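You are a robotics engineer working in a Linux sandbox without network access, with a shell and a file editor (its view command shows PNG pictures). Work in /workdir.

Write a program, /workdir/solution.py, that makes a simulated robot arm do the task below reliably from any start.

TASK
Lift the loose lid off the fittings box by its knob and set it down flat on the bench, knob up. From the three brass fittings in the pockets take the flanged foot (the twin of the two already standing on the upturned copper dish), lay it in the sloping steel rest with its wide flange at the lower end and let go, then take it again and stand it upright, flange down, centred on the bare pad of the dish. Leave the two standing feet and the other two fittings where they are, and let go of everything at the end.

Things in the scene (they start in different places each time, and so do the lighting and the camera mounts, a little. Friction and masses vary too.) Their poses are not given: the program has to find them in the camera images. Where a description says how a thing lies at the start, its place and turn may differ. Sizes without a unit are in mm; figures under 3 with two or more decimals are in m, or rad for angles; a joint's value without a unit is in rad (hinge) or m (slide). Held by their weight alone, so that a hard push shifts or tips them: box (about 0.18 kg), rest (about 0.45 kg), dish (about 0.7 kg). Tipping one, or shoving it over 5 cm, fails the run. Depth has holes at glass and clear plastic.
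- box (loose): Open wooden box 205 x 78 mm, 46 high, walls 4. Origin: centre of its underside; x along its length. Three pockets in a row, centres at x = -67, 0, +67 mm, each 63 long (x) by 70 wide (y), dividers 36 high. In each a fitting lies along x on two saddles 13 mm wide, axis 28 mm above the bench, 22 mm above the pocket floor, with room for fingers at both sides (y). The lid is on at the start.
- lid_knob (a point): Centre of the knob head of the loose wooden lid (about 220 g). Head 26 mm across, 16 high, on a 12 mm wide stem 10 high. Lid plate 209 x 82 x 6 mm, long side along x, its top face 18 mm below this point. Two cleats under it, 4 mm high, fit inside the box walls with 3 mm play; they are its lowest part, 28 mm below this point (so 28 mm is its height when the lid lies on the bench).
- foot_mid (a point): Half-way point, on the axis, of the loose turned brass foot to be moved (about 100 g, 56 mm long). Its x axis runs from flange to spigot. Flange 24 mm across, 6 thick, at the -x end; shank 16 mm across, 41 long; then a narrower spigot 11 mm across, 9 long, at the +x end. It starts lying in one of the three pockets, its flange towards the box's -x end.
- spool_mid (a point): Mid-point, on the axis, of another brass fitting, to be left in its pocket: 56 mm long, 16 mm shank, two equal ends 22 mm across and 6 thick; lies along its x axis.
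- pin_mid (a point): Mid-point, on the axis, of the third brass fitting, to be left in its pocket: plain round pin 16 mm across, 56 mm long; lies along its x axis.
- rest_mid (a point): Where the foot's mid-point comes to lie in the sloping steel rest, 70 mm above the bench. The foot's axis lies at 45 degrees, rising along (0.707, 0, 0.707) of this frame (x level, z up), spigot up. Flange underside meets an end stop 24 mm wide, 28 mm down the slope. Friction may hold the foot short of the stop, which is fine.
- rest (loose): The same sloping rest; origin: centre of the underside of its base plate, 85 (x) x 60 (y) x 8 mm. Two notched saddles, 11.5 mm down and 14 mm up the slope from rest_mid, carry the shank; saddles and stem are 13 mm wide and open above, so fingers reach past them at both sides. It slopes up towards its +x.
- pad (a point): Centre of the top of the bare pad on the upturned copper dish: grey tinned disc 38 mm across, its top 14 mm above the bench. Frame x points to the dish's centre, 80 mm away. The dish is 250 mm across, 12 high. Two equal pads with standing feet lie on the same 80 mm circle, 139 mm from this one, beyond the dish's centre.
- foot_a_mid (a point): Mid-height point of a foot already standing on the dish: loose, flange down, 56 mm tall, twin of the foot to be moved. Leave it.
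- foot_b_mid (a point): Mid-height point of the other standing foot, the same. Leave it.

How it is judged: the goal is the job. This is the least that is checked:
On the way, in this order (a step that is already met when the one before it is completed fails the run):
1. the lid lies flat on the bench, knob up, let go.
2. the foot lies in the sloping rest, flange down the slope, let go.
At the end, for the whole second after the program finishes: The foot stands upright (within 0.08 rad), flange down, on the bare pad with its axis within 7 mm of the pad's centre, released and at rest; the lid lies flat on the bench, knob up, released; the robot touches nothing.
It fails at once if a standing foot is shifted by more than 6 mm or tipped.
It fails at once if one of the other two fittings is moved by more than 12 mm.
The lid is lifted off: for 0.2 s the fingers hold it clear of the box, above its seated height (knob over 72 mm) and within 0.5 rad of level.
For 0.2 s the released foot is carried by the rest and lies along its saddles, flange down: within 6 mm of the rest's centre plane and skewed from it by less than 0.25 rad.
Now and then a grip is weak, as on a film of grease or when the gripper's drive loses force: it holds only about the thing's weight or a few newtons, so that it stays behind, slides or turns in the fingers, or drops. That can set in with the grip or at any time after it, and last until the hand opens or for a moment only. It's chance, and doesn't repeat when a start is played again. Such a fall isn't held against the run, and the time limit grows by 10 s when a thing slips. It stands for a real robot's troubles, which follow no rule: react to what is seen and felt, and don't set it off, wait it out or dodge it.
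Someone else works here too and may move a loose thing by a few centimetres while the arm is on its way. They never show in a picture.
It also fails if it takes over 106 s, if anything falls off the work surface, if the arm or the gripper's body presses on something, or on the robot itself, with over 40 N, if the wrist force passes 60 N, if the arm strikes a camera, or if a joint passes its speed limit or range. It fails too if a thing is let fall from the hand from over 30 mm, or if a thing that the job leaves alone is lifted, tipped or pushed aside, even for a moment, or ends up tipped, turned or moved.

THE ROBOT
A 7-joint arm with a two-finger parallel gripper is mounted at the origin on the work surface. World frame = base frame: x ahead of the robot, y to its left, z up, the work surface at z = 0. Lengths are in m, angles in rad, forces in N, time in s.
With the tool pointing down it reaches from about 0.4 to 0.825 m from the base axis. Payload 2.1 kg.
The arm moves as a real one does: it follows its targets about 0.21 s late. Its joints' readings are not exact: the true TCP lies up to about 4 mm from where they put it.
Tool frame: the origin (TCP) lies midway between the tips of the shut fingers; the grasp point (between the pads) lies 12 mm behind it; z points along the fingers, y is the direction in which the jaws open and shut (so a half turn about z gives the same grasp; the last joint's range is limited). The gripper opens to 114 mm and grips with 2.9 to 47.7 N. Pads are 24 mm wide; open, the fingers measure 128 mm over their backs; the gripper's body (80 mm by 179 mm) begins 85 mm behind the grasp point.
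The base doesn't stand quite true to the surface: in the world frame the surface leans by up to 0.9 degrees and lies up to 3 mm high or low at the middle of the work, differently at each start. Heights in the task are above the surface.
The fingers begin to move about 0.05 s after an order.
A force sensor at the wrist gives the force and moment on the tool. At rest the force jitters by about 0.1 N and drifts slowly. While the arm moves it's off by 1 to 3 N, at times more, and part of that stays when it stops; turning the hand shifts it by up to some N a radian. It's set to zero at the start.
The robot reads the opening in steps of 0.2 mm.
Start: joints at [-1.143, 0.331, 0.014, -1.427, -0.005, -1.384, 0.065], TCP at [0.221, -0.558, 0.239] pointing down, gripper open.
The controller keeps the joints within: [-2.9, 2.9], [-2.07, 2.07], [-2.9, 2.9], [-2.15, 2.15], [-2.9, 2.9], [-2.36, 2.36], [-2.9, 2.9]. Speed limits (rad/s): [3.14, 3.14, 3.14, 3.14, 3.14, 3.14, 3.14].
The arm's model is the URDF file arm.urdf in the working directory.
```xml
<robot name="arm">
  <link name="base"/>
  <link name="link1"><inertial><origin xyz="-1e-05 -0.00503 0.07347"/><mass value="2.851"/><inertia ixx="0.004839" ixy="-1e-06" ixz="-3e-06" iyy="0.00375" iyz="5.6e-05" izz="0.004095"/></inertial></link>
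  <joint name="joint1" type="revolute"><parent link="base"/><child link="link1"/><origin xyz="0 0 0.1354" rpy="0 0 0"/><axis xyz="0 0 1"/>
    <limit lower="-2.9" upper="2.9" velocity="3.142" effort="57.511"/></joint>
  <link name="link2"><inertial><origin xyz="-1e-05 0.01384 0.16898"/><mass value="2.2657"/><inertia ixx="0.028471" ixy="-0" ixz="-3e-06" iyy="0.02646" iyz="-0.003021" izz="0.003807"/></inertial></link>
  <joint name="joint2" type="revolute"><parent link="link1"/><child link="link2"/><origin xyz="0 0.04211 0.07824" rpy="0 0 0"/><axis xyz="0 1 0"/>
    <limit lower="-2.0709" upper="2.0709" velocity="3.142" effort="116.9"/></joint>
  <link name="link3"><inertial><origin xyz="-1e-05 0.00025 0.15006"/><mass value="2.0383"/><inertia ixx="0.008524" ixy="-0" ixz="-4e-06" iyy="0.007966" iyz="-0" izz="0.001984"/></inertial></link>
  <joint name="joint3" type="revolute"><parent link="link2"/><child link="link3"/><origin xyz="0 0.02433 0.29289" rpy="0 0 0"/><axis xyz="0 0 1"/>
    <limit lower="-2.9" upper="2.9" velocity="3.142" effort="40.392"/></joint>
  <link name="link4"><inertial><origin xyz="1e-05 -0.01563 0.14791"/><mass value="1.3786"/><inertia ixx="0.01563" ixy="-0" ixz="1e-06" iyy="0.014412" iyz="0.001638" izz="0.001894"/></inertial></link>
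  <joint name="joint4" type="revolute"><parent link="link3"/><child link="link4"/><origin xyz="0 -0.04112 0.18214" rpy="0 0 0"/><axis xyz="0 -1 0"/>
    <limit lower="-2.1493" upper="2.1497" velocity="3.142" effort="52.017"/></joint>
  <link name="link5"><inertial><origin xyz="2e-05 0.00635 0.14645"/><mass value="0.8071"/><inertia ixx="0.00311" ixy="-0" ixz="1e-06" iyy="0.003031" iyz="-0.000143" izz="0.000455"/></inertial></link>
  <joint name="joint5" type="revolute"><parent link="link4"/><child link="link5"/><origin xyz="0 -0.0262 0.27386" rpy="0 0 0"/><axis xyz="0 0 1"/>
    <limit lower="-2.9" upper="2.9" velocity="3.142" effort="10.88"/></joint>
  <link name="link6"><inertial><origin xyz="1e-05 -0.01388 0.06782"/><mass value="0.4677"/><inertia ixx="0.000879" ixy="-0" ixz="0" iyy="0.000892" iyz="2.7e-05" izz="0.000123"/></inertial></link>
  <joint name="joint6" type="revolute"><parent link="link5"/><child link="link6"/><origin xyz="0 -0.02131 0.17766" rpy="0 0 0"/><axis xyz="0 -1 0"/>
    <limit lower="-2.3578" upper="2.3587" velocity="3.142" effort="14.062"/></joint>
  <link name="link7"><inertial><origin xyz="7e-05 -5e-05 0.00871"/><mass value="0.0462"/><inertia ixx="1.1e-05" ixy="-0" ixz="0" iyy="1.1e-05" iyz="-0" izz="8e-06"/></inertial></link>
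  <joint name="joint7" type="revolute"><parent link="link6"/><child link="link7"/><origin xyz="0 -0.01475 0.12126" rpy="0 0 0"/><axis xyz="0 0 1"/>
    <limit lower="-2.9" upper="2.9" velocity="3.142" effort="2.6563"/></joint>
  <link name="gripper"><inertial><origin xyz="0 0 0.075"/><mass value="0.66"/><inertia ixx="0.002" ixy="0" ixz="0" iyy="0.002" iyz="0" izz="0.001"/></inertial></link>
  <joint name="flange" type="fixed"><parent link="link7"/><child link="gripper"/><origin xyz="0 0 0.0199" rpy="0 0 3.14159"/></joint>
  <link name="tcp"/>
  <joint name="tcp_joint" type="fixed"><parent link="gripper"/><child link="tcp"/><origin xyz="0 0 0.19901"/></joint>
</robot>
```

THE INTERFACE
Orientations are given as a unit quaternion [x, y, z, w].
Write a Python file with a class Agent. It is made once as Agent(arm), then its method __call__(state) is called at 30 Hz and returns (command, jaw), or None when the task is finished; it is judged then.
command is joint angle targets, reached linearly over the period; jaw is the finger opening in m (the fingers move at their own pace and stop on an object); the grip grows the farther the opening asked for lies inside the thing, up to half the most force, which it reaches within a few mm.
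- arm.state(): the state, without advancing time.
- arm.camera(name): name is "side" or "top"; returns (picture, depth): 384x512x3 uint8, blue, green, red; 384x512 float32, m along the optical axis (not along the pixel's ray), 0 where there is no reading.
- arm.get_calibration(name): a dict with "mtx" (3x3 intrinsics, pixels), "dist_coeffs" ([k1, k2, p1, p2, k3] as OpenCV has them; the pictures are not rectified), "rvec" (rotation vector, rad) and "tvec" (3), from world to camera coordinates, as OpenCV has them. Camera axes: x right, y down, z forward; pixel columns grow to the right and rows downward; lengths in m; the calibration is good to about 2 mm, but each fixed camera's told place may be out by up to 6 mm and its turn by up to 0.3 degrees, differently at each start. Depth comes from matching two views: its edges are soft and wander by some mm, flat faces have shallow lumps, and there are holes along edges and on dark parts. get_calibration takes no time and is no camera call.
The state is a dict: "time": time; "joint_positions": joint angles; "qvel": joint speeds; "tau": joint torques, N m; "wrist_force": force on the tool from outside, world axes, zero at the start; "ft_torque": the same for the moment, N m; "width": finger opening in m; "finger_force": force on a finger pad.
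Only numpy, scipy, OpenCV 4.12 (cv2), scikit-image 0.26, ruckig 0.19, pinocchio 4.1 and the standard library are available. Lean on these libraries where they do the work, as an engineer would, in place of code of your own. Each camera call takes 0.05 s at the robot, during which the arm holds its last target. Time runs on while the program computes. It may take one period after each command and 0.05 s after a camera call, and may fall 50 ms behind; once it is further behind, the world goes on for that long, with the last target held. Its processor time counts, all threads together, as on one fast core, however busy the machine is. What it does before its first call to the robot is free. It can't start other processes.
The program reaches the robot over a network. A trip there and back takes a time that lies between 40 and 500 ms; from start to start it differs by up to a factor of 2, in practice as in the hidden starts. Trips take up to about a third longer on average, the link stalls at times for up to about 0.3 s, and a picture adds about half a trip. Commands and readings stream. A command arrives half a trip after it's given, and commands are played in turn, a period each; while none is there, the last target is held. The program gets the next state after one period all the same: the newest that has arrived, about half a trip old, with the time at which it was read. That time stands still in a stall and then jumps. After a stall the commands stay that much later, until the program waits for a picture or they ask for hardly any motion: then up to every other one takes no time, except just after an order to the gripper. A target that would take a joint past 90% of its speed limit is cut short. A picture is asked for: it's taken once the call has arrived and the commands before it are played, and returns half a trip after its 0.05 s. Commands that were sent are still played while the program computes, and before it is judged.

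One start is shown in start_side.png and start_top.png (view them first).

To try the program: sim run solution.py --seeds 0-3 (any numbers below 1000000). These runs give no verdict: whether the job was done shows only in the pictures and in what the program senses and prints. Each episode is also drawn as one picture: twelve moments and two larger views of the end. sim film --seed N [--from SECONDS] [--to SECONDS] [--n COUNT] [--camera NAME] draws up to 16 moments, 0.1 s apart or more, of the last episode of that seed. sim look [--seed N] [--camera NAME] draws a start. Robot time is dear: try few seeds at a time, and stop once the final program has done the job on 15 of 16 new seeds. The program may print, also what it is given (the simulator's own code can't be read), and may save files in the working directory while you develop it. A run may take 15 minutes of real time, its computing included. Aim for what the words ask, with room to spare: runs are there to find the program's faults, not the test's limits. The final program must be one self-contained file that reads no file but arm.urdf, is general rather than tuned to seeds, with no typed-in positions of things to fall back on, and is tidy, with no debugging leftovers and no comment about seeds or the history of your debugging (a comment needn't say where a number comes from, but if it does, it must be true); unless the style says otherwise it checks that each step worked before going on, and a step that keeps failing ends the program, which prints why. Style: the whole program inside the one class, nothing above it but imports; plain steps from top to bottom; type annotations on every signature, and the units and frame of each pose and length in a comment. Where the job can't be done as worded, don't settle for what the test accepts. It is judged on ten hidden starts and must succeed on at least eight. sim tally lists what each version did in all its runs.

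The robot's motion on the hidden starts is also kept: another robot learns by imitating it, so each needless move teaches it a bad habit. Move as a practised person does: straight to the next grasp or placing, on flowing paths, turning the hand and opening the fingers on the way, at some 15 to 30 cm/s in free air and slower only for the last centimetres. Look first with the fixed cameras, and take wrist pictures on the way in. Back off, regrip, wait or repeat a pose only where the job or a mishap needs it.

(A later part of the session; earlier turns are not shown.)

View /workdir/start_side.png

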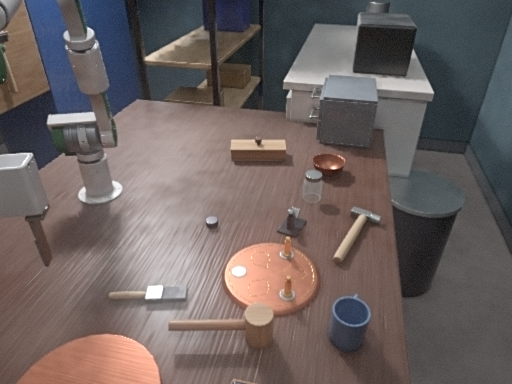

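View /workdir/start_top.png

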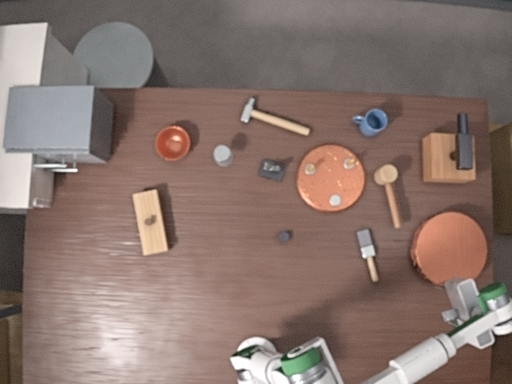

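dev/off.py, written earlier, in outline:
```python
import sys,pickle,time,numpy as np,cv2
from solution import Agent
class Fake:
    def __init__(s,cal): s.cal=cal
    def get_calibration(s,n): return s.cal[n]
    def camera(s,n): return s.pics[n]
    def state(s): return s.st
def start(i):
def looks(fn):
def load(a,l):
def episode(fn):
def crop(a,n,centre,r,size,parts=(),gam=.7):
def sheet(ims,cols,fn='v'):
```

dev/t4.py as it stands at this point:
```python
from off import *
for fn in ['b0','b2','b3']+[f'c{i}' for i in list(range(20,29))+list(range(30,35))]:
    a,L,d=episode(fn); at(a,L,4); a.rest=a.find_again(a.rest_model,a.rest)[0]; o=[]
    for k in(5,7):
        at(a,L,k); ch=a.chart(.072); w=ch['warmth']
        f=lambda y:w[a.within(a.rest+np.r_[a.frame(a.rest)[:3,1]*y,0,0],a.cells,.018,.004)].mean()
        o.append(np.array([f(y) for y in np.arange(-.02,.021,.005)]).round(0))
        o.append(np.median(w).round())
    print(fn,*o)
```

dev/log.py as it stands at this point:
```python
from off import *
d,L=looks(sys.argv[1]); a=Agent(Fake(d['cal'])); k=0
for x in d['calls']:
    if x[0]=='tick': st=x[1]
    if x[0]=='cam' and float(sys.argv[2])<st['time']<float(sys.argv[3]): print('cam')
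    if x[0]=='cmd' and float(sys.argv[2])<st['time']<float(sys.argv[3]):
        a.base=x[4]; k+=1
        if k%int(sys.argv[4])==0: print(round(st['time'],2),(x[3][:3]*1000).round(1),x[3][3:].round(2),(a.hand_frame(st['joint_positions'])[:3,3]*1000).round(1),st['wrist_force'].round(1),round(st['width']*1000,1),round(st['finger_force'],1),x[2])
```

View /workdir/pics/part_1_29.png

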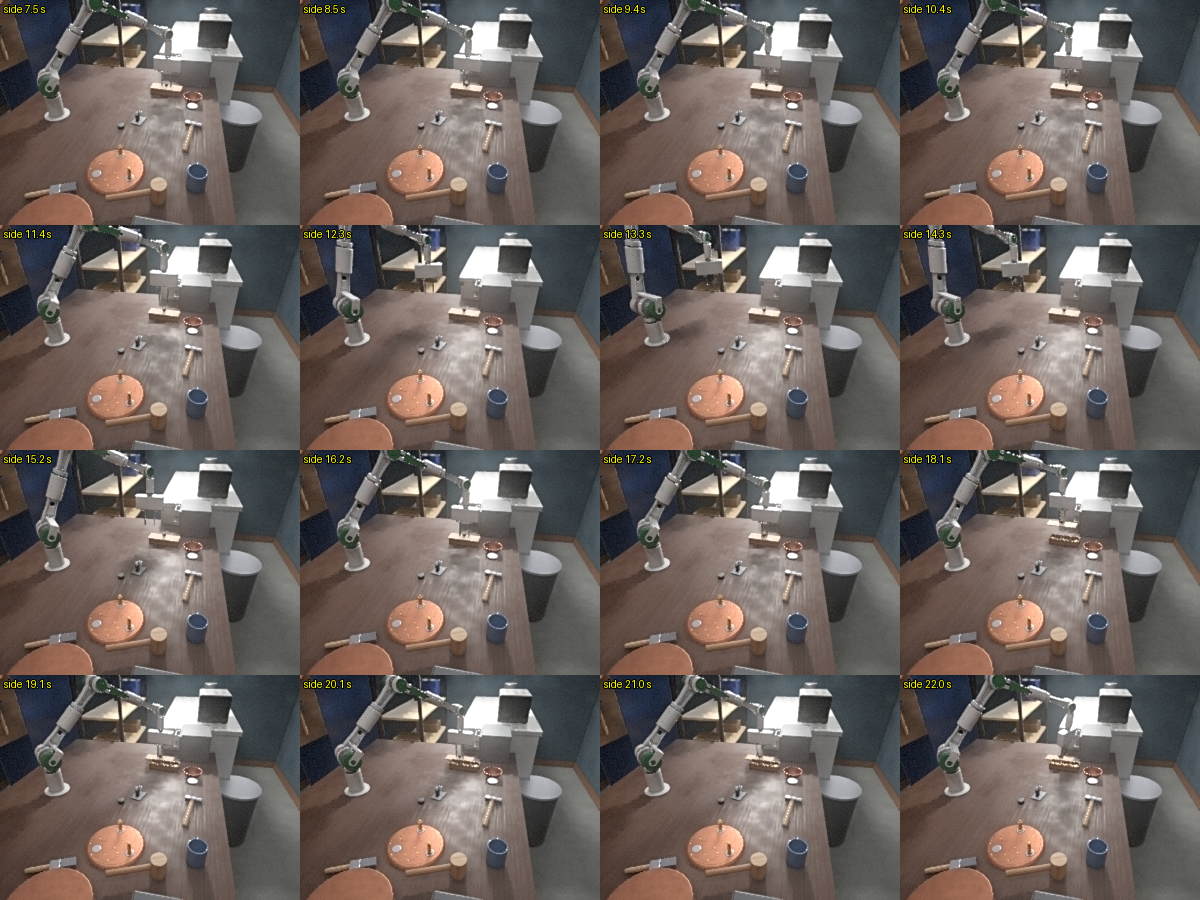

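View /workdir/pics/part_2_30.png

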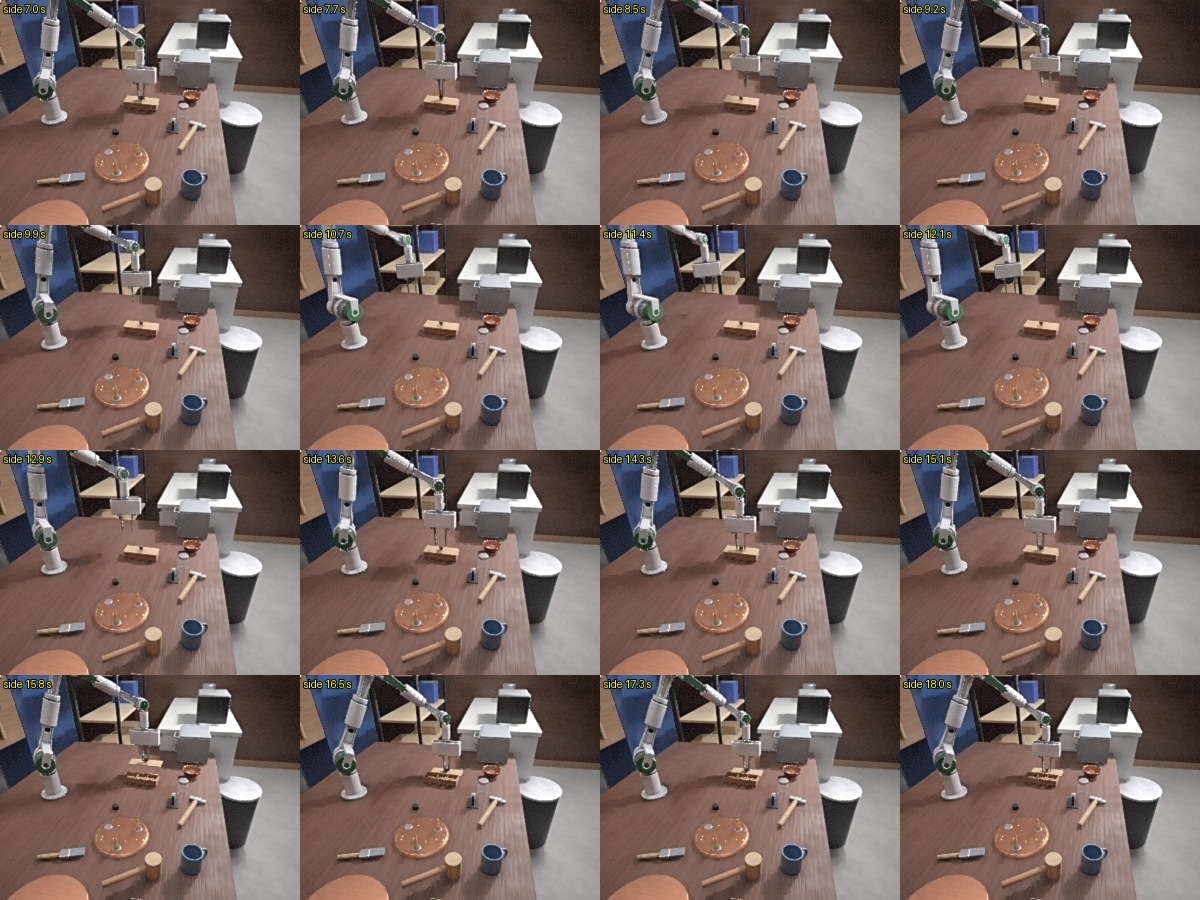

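```bash
cd /workdir && export OMP_NUM_THREADS=1 && cat > dev/t4.py <<'E'
from off import *
a,L,d=episode('f29'); ims=[]; print([round(l['st']['time'],1) for l in L])
for k in range(len(L)):
    t=L[k]['st']['time']
    if not 27<t<50: continue
    at(a,L,k); f=a.shifted(a.box,-.01,.03) if t<30 else a.off_slope(0) if t<40 else np.r_[a.pad[:2],.06,0,0]
    ims+=[crop(a,n,f,24,400) for n in a.BOTH]
    if 36<t<40: ims+=[crop(a,n,f,24,400,a.foot_model(f,eye(a,n))+a.rest_model(a.rest,0)) for n in a.BOTH]
sheet(ims,4)
E
python dev/t4.py; python dev/log.py f29 40.3 43.5 2;  python dev/log.py g30 37.5 42 2 | cut -c1-130
```

View /workdir/pics/v.png

```text
[0.0, 5.8, 13.5, 20.3, 22.9, 29.0, 35.4, 38.0, 44.1, 49.5, 53.3, 56.8]
40.36 [486.2  32.4  57.7] [-1.82  0.34] [486.   34.4  58. ] [ 0.4 -1.   0.7] 48.0 0.0 0.0
40.43 [486.2  32.4  57.7] [-1.82  0.34] [486.   34.7  57.9] [ 1.  -1.3  0.3] 48.0 0.0 0.0
40.49 [486.2  32.4  57.7] [-1.82  0.34] [486.1  33.9  57.9] [ 0.7 -1.   0.4] 45.0 0.0 0.0
40.56 [486.2  32.4  57.7] [-1.82  0.34] [486.3  32.4  57.7] [ 0.4 -1.1 -0. ] 37.5 0.0 0.0
40.58 [486.2  32.4  57.7] [-1.82  0.34] [486.2  32.1  57.7] [ 0.2 -0.9  0.4] 34.5 0.0 0.0
40.58 [486.2  32.4  57.7] [-1.82  0.34] [486.2  32.1  57.7] [ 0.2 -0.9  0.4] 34.5 0.0 0.0
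40.77 [486.2  32.4  57.7] [-1.82  0.34] [484.2  33.7  57.7] [ 0.9 -0.4 -0.6] 15.4 23.8 0.0
40.82 [486.2  32.6  57.9] [-1.82  0.34] [484.3  33.7  57.6] [ 0.3 -0.6  0.6] 15.4 23.8 0.0
40.87 [486.3  32.9  58.5] [-1.82  0.34] [484.4  33.6  57.6] [ 0.2 -0.3  0.9] 15.4 23.8 0.0
40.97 [486.5  33.7  60. ] [-1.82  0.34] [484.5  33.6  57.5] [-0.7 -0.4  2.1] 15.4 23.8 0.0
41.02 [486.9  35.2  62.6] [-1.82  0.34] [485.   33.4  57.5] [-0.1 -0.5  2.2] 15.4 23.8 0.0
41.09 [487.4  37.1  66.5] [-1.82  0.34] [485.1  33.3  57.5] [-0.7 -0.4  2. ] 15.4 23.8 0.0
41.16 [487.9  39.2  72.6] [-1.82  0.34] [485.1  33.3  57.5] [-0.9 -0.5  2.4] 15.4 23.8 0.0
41.23 [488.4  40.8  82.2] [-1.82  0.34] [485.1  33.3  57.5] [-0.9 -0.6  2.5] 15.4 23.8 0.0
41.3 [488.4  40.9  94.9] [-1.82  0.34] [485.1  33.3  57.5] [-1.  -0.7  2.8] 15.4 23.8 0.0
41.36 [487.9  37.6 107.9] [-1.83  0.33] [485.   33.4  57.6] [ 0.7 -0.4 -0.4] 15.4 23.8 0.0
41.42 [486.4  29.4 117.9] [-1.83  0.31] [485.1  33.3  59. ] [ 0.6 -0.9 -1.5] 15.4 23.8 0.0
41.48 [483.9  16.2 123.2] [-1.84  0.28] [486.6  33.5  62.1] [ 2.2 -1.5 -1.8] 15.4 23.8 0.0
41.57 [480.8  -0.5 124.8] [-1.84  0.24] [487.4  36.4  70.2] [ 1.3 -1.3 -0.3] 15.4 23.8 0.0
41.63 [477.5 -18.7 125. ] [-1.85  0.2 ] [487.9  38.4  79.5] [ 0.7 -1.5 -1.5] 15.4 23.8 0.0
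41.7 [474.1 -37.1 125. ] [-1.86  0.16] [488.4  38.2  90.3] [ 0.4 -0.7 -0.2] 15.4 23.8 0.0
41.76 [470.7 -55.4 125. ] [-1.87  0.11] [488.3  36.   99.6] [ 1.8 -0.5  0.2] 15.4 23.8 0.0
41.8 [467.3 -73.8 125. ] [-1.88  0.07] [487.8  33.2 105.6] [ 1.  -0.5  0.2] 15.4 23.8 0.0
41.89 [463.9 -92.1 125. ] [-1.89  0.02] [485.   20.9 115.3] [ 0.2 -0.8 -0.4] 15.4 23.8 0.0
41.94 [ 460.5 -110.5  125. ] [-1.9  -0.02] [482.6  11.6 118.4] [ 0.7  0.5 -0.1] 15.4 23.8 0.0
42.02 [ 457.1 -128.9  125. ] [-1.91 -0.06] [478.   -5.  121.2] [-0.6 -1.4 -1.4] 15.4 23.8 0.0
42.09 [ 453.7 -147.2  125. ] [-1.92 -0.11] [474.6 -23.5 122.5] [ 1.  -2.  -1.1] 15.4 23.8 0.0
42.15 [ 450.4 -165.6  125. ] [-1.93 -0.15] [472.  -37.6 123.2] [ 1.  -1.5 -0.8] 15.4 23.8 0.0
42.23 [ 447.  -183.9  125. ] [-1.94 -0.19] [467.7 -60.3 123.6] [-0.2 -0.2 -1.2] 15.4 23.8 0.0
42.3 [ 443.6 -202.3  125. ] [-1.94 -0.24] [464.4 -79.  124.6] [ 1.6 -1.7 -0.3] 15.4 23.8 0.0
42.36 [ 440.2 -220.6  125. ] [-1.95 -0.28] [461.8 -94.8 125.2] [ 1.3 -3.3  0.7] 15.4 23.8 0.0
42.42 [ 436.8 -239.   125. ] [-1.96 -0.33] [ 458.5 -112.8  125.4] [ 2.6 -2.4 -0.7] 15.4 23.8 0.0
42.5 [ 433.4 -257.3  124.6] [-1.97 -0.37] [ 454.8 -133.7  125.4] [ 1.5 -2.8 -0.6] 15.4 23.8 0.0
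42.57 [ 430.1 -275.4  123.2] [-1.98 -0.4 ] [ 452.1 -151.9  125.3] [ 0.6 -1.6 -1.7] 15.4 23.8 0.0
42.62 [ 426.8 -293.1  119.9] [-1.98 -0.43] [ 450.8 -168.2  125.2] [ 0.5 -2.4 -1.3] 15.4 23.8 0.0
42.7 [ 423.6 -310.5  114.8] [-1.99 -0.44] [ 446.9 -188.8  125.1] [ 0.9 -2.3 -2. ] 15.4 23.8 0.0
42.77 [ 420.5 -327.6  108.4] [-1.99 -0.44] [ 443.5 -207.1  125. ] [-0.5 -3.3 -0.1] 15.4 23.8 0.0
42.82 [ 417.4 -344.6  101.4] [-1.99 -0.44] [ 441.1 -220.9  124.8] [ 0.7 -3.6 -1.9] 15.4 23.8 0.0
42.9 [ 414.4 -361.2   94.6] [-1.99 -0.44] [ 437.1 -243.6  124. ] [ 0.4 -2.2 -1.2] 15.4 23.8 0.0
42.97 [ 411.8 -375.5   88.7] [-1.99 -0.44] [ 433.9 -261.2  122.5] [-0.  -2.4 -1.4] 15.4 23.8 0.0
43.02 [ 409.9 -385.9   84.4] [-1.99 -0.44] [ 431.9 -275.9  120.2] [ 0.5 -4.9 -0.4] 15.4 23.8 0.0
43.09 [ 408.8 -391.6   82.1] [-1.99 -0.44] [ 429.3 -293.3  116.2] [ 0.9 -4.2 -0.3] 15.4 23.8 0.0
43.15 [ 408.5 -393.6   81.3] [-1.99 -0.44] [ 426.6 -308.8  111.9] [-0.9 -3.  -1. ] 15.4 23.8 0.0
43.23 [ 408.4 -393.9   81.1] [-1.99 -0.44] [ 423.3 -328.   105.5] [-1.1 -2.4 -1.8] 15.4 23.8 0.0
43.29 [ 408.4 -393.9   81.1] [-1.99 -0.44] [ 420.  -344.8   99.5] [ 1.4 -2.  -0. ] 15.4 23.8 0.0
43.37 [ 408.4 -393.9   81.1] [-1.99 -0.44] [ 415.4 -362.1   93.6] [ 0.7 -2.3 -0.9] 15.4 23.8 0.0
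43.4 [ 408.4 -393.9   81.1] [-1.99 -0.44] [ 413.9 -368.2   91.3] [ 0.1 -3.7 -1.3] 15.4 23.8 0.0
43.49 [ 408.4 -393.9   81.1] [-1.99 -0.44] [ 411.8 -380.1   86.7] [-0.2 -4.2 -1.6] 15.4 23.8 0.0
37.57 [684.6  19.8  57.7] [-1.52  0.34] [686.4  19.2  65.1] [0.  0.4 1.1] 48.0 0.0 0.048
37.63 [684.6  19.8  57.7] [-1.52  0.34] [686.   19.5  62.5] [0.3 0.  0.3] 48.0 0.0 0.048
37.67 [684.6  19.8  57.7] [-1.52  0.34] [685.8  19.5  61.5] [0.2 0.4 0.2] 48.0 0.0 0.048
37.77 [684.6  19.8  57.7] [-1.52  0.34] [685.3  19.7  59.4] [0.  0.2 0.4] 48.0 0.0 0.0
37.83 [684.6  19.8  57.7] [-1.52  0.34] [685.1  19.7  58.9] [0.4 0.2 0.5] 48.0 0.0 0.0
37.91 [684.6  19.8  57.7] [-1.52  0.34] [685.   19.7  58.4] [0.4 0.2 0.8] 48.0 0.0 0.0
37.97 [684.6  19.8  57.7] [-1.52  0.34] [684.9  19.7  58.2] [0.4 0.2 0.4] 45.0 0.0 0.0
38.02 [684.6  19.8  57.7] [-1.52  0.34] [684.8  19.7  58. ] [ 0.6 -0.1  0.7] 38.7 0.0 0.0
38.1 [684.6  19.8  57.7] [-1.52  0.34] [684.7  19.7  57.9] [0.4 0.1 0.8] 28.9 0.0 0.0
38.15 [684.6  19.8  57.7] [-1.52  0.34] [684.7  19.7  57.8] [ 0.4 -0.   0.9] 22.4 0.0 0.0
38.24 [684.6  19.8  57.7] [-1.52  0.34] [683.9  19.7  57.8] [-0.  -0.3  0.8] 15.4 23.8 0.0
38.3 [684.6  19.9  57.8] [-1.52  0.34] [683.9  19.7  57.8] [-0.  -0.   0.8] 15.4 23.8 0.0
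38.37 [684.5  20.1  58.1] [-1.52  0.34] [683.9  19.7  57.8] [-0.1 -0.   0.7] 15.6 17.8 0.0
38.43 [684.5  20.3  58.5] [-1.52  0.34] [683.9  19.7  57.8] [-0.  -0.1  0.6] 15.8 5.6 0.0
38.5 [684.5  20.4  58.7] [-1.52  0.34] [683.9  19.7  57.8] [-0.1 -0.2  0.6] 15.8 5.2 0.0
38.58 [684.5  20.4  58.7] [-1.52  0.34] [683.9  19.7  57.8] [-0.1 -0.   0.8] 15.8 5.1 0.0
38.62 [684.5  20.4  58.7] [-1.52  0.34] [683.9  19.7  57.8] [-0.1 -0.2  0.7] 15.8 5.1 0.0
38.7 [684.5  20.3  58.6] [-1.52  0.34] [683.9  19.7  57.8] [-0.2 -0.3  0.8] 15.8 5.1 0.0
38.77 [684.5  20.2  58.3] [-1.52  0.34] [683.9  19.7  57.8] [-0.1 -0.1  0.7] 15.8 5.1 0.0
38.84 [684.6  20.   58. ] [-1.52  0.34] [683.9  19.7  57.8] [-0.  -0.2  0.7] 15.8 5.1 0.0
38.87 [684.6  19.9  57.8] [-1.52  0.34] [683.9  19.7  57.8] [-0.1 -0.2  0.6] 15.8 5.1 0.0
38.97 [684.6  19.8  57.7] [-1.52  0.34] [683.9  19.7  57.8] [-0.2 -0.2  0.7] 15.8 5.1 0.0
39.04 [684.6  19.8  57.7] [-1.52  0.34] [683.9  19.7  57.8] [-0.2 -0.1  0.7] 15.8 5.1 0.0
39.11 [684.6  19.8  57.7] [-1.52  0.34] [683.9  19.7  57.8] [-0.  -0.1  0.8] 15.8 5.1 0.035378
39.17 [684.6  19.8  57.7] [-1.52  0.34] [683.9  19.8  57.8] [-0.1 -0.1  0.6] 15.8 5.1 0.035378
39.23 [684.6  19.8  57.7] [-1.52  0.34] [683.9  19.7  57.8] [-0.4 -0.1  1. ] 15.8 5.1 0.035378
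39.23 [684.6  19.8  57.7] [-1.52  0.34] [683.9  19.7  57.8] [-0.4 -0.1  1. ] 15.8 5.1 0.035378
39.23 [684.6  19.8  57.7] [-1.52  0.34] [683.9  19.7  57.8] [-0.4 -0.1  1. ] 15.8 5.1 0.035378
39.23 [684.6  19.8  57.7] [-1.52  0.34] [683.9  19.7  57.8] [-0.4 -0.1  1. ] 15.8 5.1 0.035378
39.5 [684.6  19.8  57.7] [-1.52  0.34] [686.1  19.8  57.7] [0.1 0.1 0.5] 34.3 0.0 0.0
39.57 [684.6  19.8  57.7] [-1.52  0.34] [685.8  19.8  57.7] [0.3 0.3 0.1] 35.2 0.0 0.0
39.64 [684.6  19.8  57.7] [-1.52  0.34] [685.4  20.   57.7] [ 0.2  0.6 -0. ] 35.4 0.0 0.0
39.71 [684.6  19.8  57.7] [-1.52  0.34] [685.3  19.9  57.7] [0.2 0.1 0.1] 35.4 0.0 0.0
39.76 [684.6  19.8  57.7] [-1.52  0.34] [685.1  20.   57.8] [0.2 0.1 0.1] 35.4 0.0 0.0
39.83 [684.6  19.8  57.7] [-1.52  0.34] [685.   20.   57.7] [ 0.1  0.4 -0.1] 35.4 0.0 0.0
39.9 [684.6  19.8  57.7] [-1.52  0.34] [684.9  20.   57.8] [ 0.2  0.3 -0. ] 35.4 0.0 0.0
39.97 [684.6  19.8  57.7] [-1.52  0.34] [684.8  20.   57.8] [ 0.1  0.1 -0. ] 31.7 0.0 0.0
40.02 [684.6  19.8  57.7] [-1.52  0.34] [684.8  20.   57.7] [-0.   0.2  0. ] 24.9 0.0 0.0
40.1 [684.6  19.8  57.7] [-1.52  0.34] [684.   20.   57.8] [-1.  -0.1  0. ] 15.6 20.6 0.0
40.16 [684.6  19.9  57.8] [-1.52  0.34] [683.9  19.9  57.8] [-0.3 -0.1 -0.2] 15.4 23.8 0.0
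40.24 [684.5  20.1  58.1] [-1.52  0.34] [683.9  19.9  57.8] [-0.4 -0.2  0.5] 15.4 23.8 0.0
40.3 [684.5  20.5  58.9] [-1.52  0.34] [684.   19.9  57.8] [-0.2 -0.1  0.3] 15.8 5.7 0.0
40.37 [684.5  20.8  59.3] [-1.52  0.34] [684.   19.9  57.8] [-0.3 -0.3  0.3] 15.8 3.1 0.0
40.43 [684.5  20.9  59.5] [-1.52  0.34] [684.   19.9  57.8] [-0.2 -0.2  0.5] 15.8 3.0 0.0
40.48 [684.5  20.9  59.5] [-1.52  0.34] [684.   19.9  57.8] [-0.1 -0.3  0.3] 15.8 3.0 0.0
40.55 [684.5  20.8  59.5] [-1.52  0.34] [684.   19.9  57.8] [-0.2 -0.2  0.3] 15.8 3.0 0.0
40.63 [684.5  20.7  59.2] [-1.52  0.34] [684.   19.9  57.8] [-0.2 -0.2  0.3] 15.8 3.0 0.0
40.67 [684.5  20.4  58.7] [-1.52  0.34] [684.   19.9  57.8] [-0.2 -0.1  0.2] 15.8 3.0 0.0
40.76 [684.5  20.1  58.2] [-1.52  0.34] [684.   20.   57.8] [-0.2 -0.5  0.5] 15.8 3.0 0.0
40.84 [684.6  19.9  57.8] [-1.52  0.34] [683.9  20.4  57.8] [-0.2 -0.5  0.5] 15.8 3.0 0.0
40.91 [684.6  19.8  57.7] [-1.52  0.34] [683.9  20.5  57.8] [-0.1 -0.3  0.1] 15.8 3.0 0.0
40.96 [684.6  19.8  57.7] [-1.52  0.34] [683.9  20.6  57.8] [-0.1 -0.2  0.2] 15.8 3.0 0.0
40.96 [684.6  19.8  57.7] [-1.52  0.34] [683.9  20.6  57.8] [-0.1 -0.2  0.2] 15.8 3.0 0.035378
41.1 [684.6  19.8  57.7] [-1.52  0.34] [683.9  20.6  57.8] [-0.2 -0.4 -0.1] 15.8 3.0 0.035378
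41.17 [684.6  19.8  57.7] [-1.52  0.34] [683.9  20.6  57.8] [-0.2 -0.2  0.2] 15.8 3.0 0.035378
41.23 [684.6  19.8  57.7] [-1.52  0.34] [684.   20.6  57.8] [-0.6  0.1 -0.1] 16.3 0.0 0.035378
41.3 [684.6  19.8  57.7] [-1.52  0.34] [684.8  20.6  57.8] [ 0.2  0.7 -0.2] 22.4 0.0 0.035378
41.37 [684.6  19.8  57.7] [-1.52  0.34] [684.8  20.5  57.7] [ 0.7  0.4 -0.3] 30.3 0.0 0.0
41.44 [684.6  19.8  57.7] [-1.52  0.34] [684.7  20.6  57.7] [-0.1  0.3 -0.2] 34.3 0.0 0.0
41.5 [684.6  19.8  57.7] [-1.52  0.34] [684.8  20.5  57.8] [0.1 0.  0. ] 35.2 0.0 0.0
41.56 [684.6  19.8  57.7] [-1.52  0.34] [684.9  20.6  57.7] [0.5 0.2 0.3] 35.2 0.0 0.0
41.62 [684.6  19.8  57.7] [-1.52  0.34] [684.9  20.5  57.7] [ 0.4 -0.  -0. ] 29.8 0.0 0.0
41.7 [684.6  19.8  57.7] [-1.52  0.34] [684.8  20.6  57.8] [ 0.2  0.3 -0. ] 20.7 0.0 0.0
41.76 [684.6  19.8  57.7] [-1.52  0.34] [683.9  20.6  57.8] [-0.5  0.5 -0.3] 15.4 23.9 0.0
41.83 [684.6  19.9  57.8] [-1.52  0.34] [684.   20.6  57.8] [-0.4  0.1  0.4] 15.4 23.8 0.0
41.91 [684.5  20.1  58.1] [-1.52  0.34] [684.   20.6  57.8] [-0.3  0.1  0.4] 15.4 23.8 0.0
41.95 [684.5  20.7  59.1] [-1.52  0.34] [684.   20.6  57.8] [-0.3  0.4  0.2] 15.4 23.8 0.0
```

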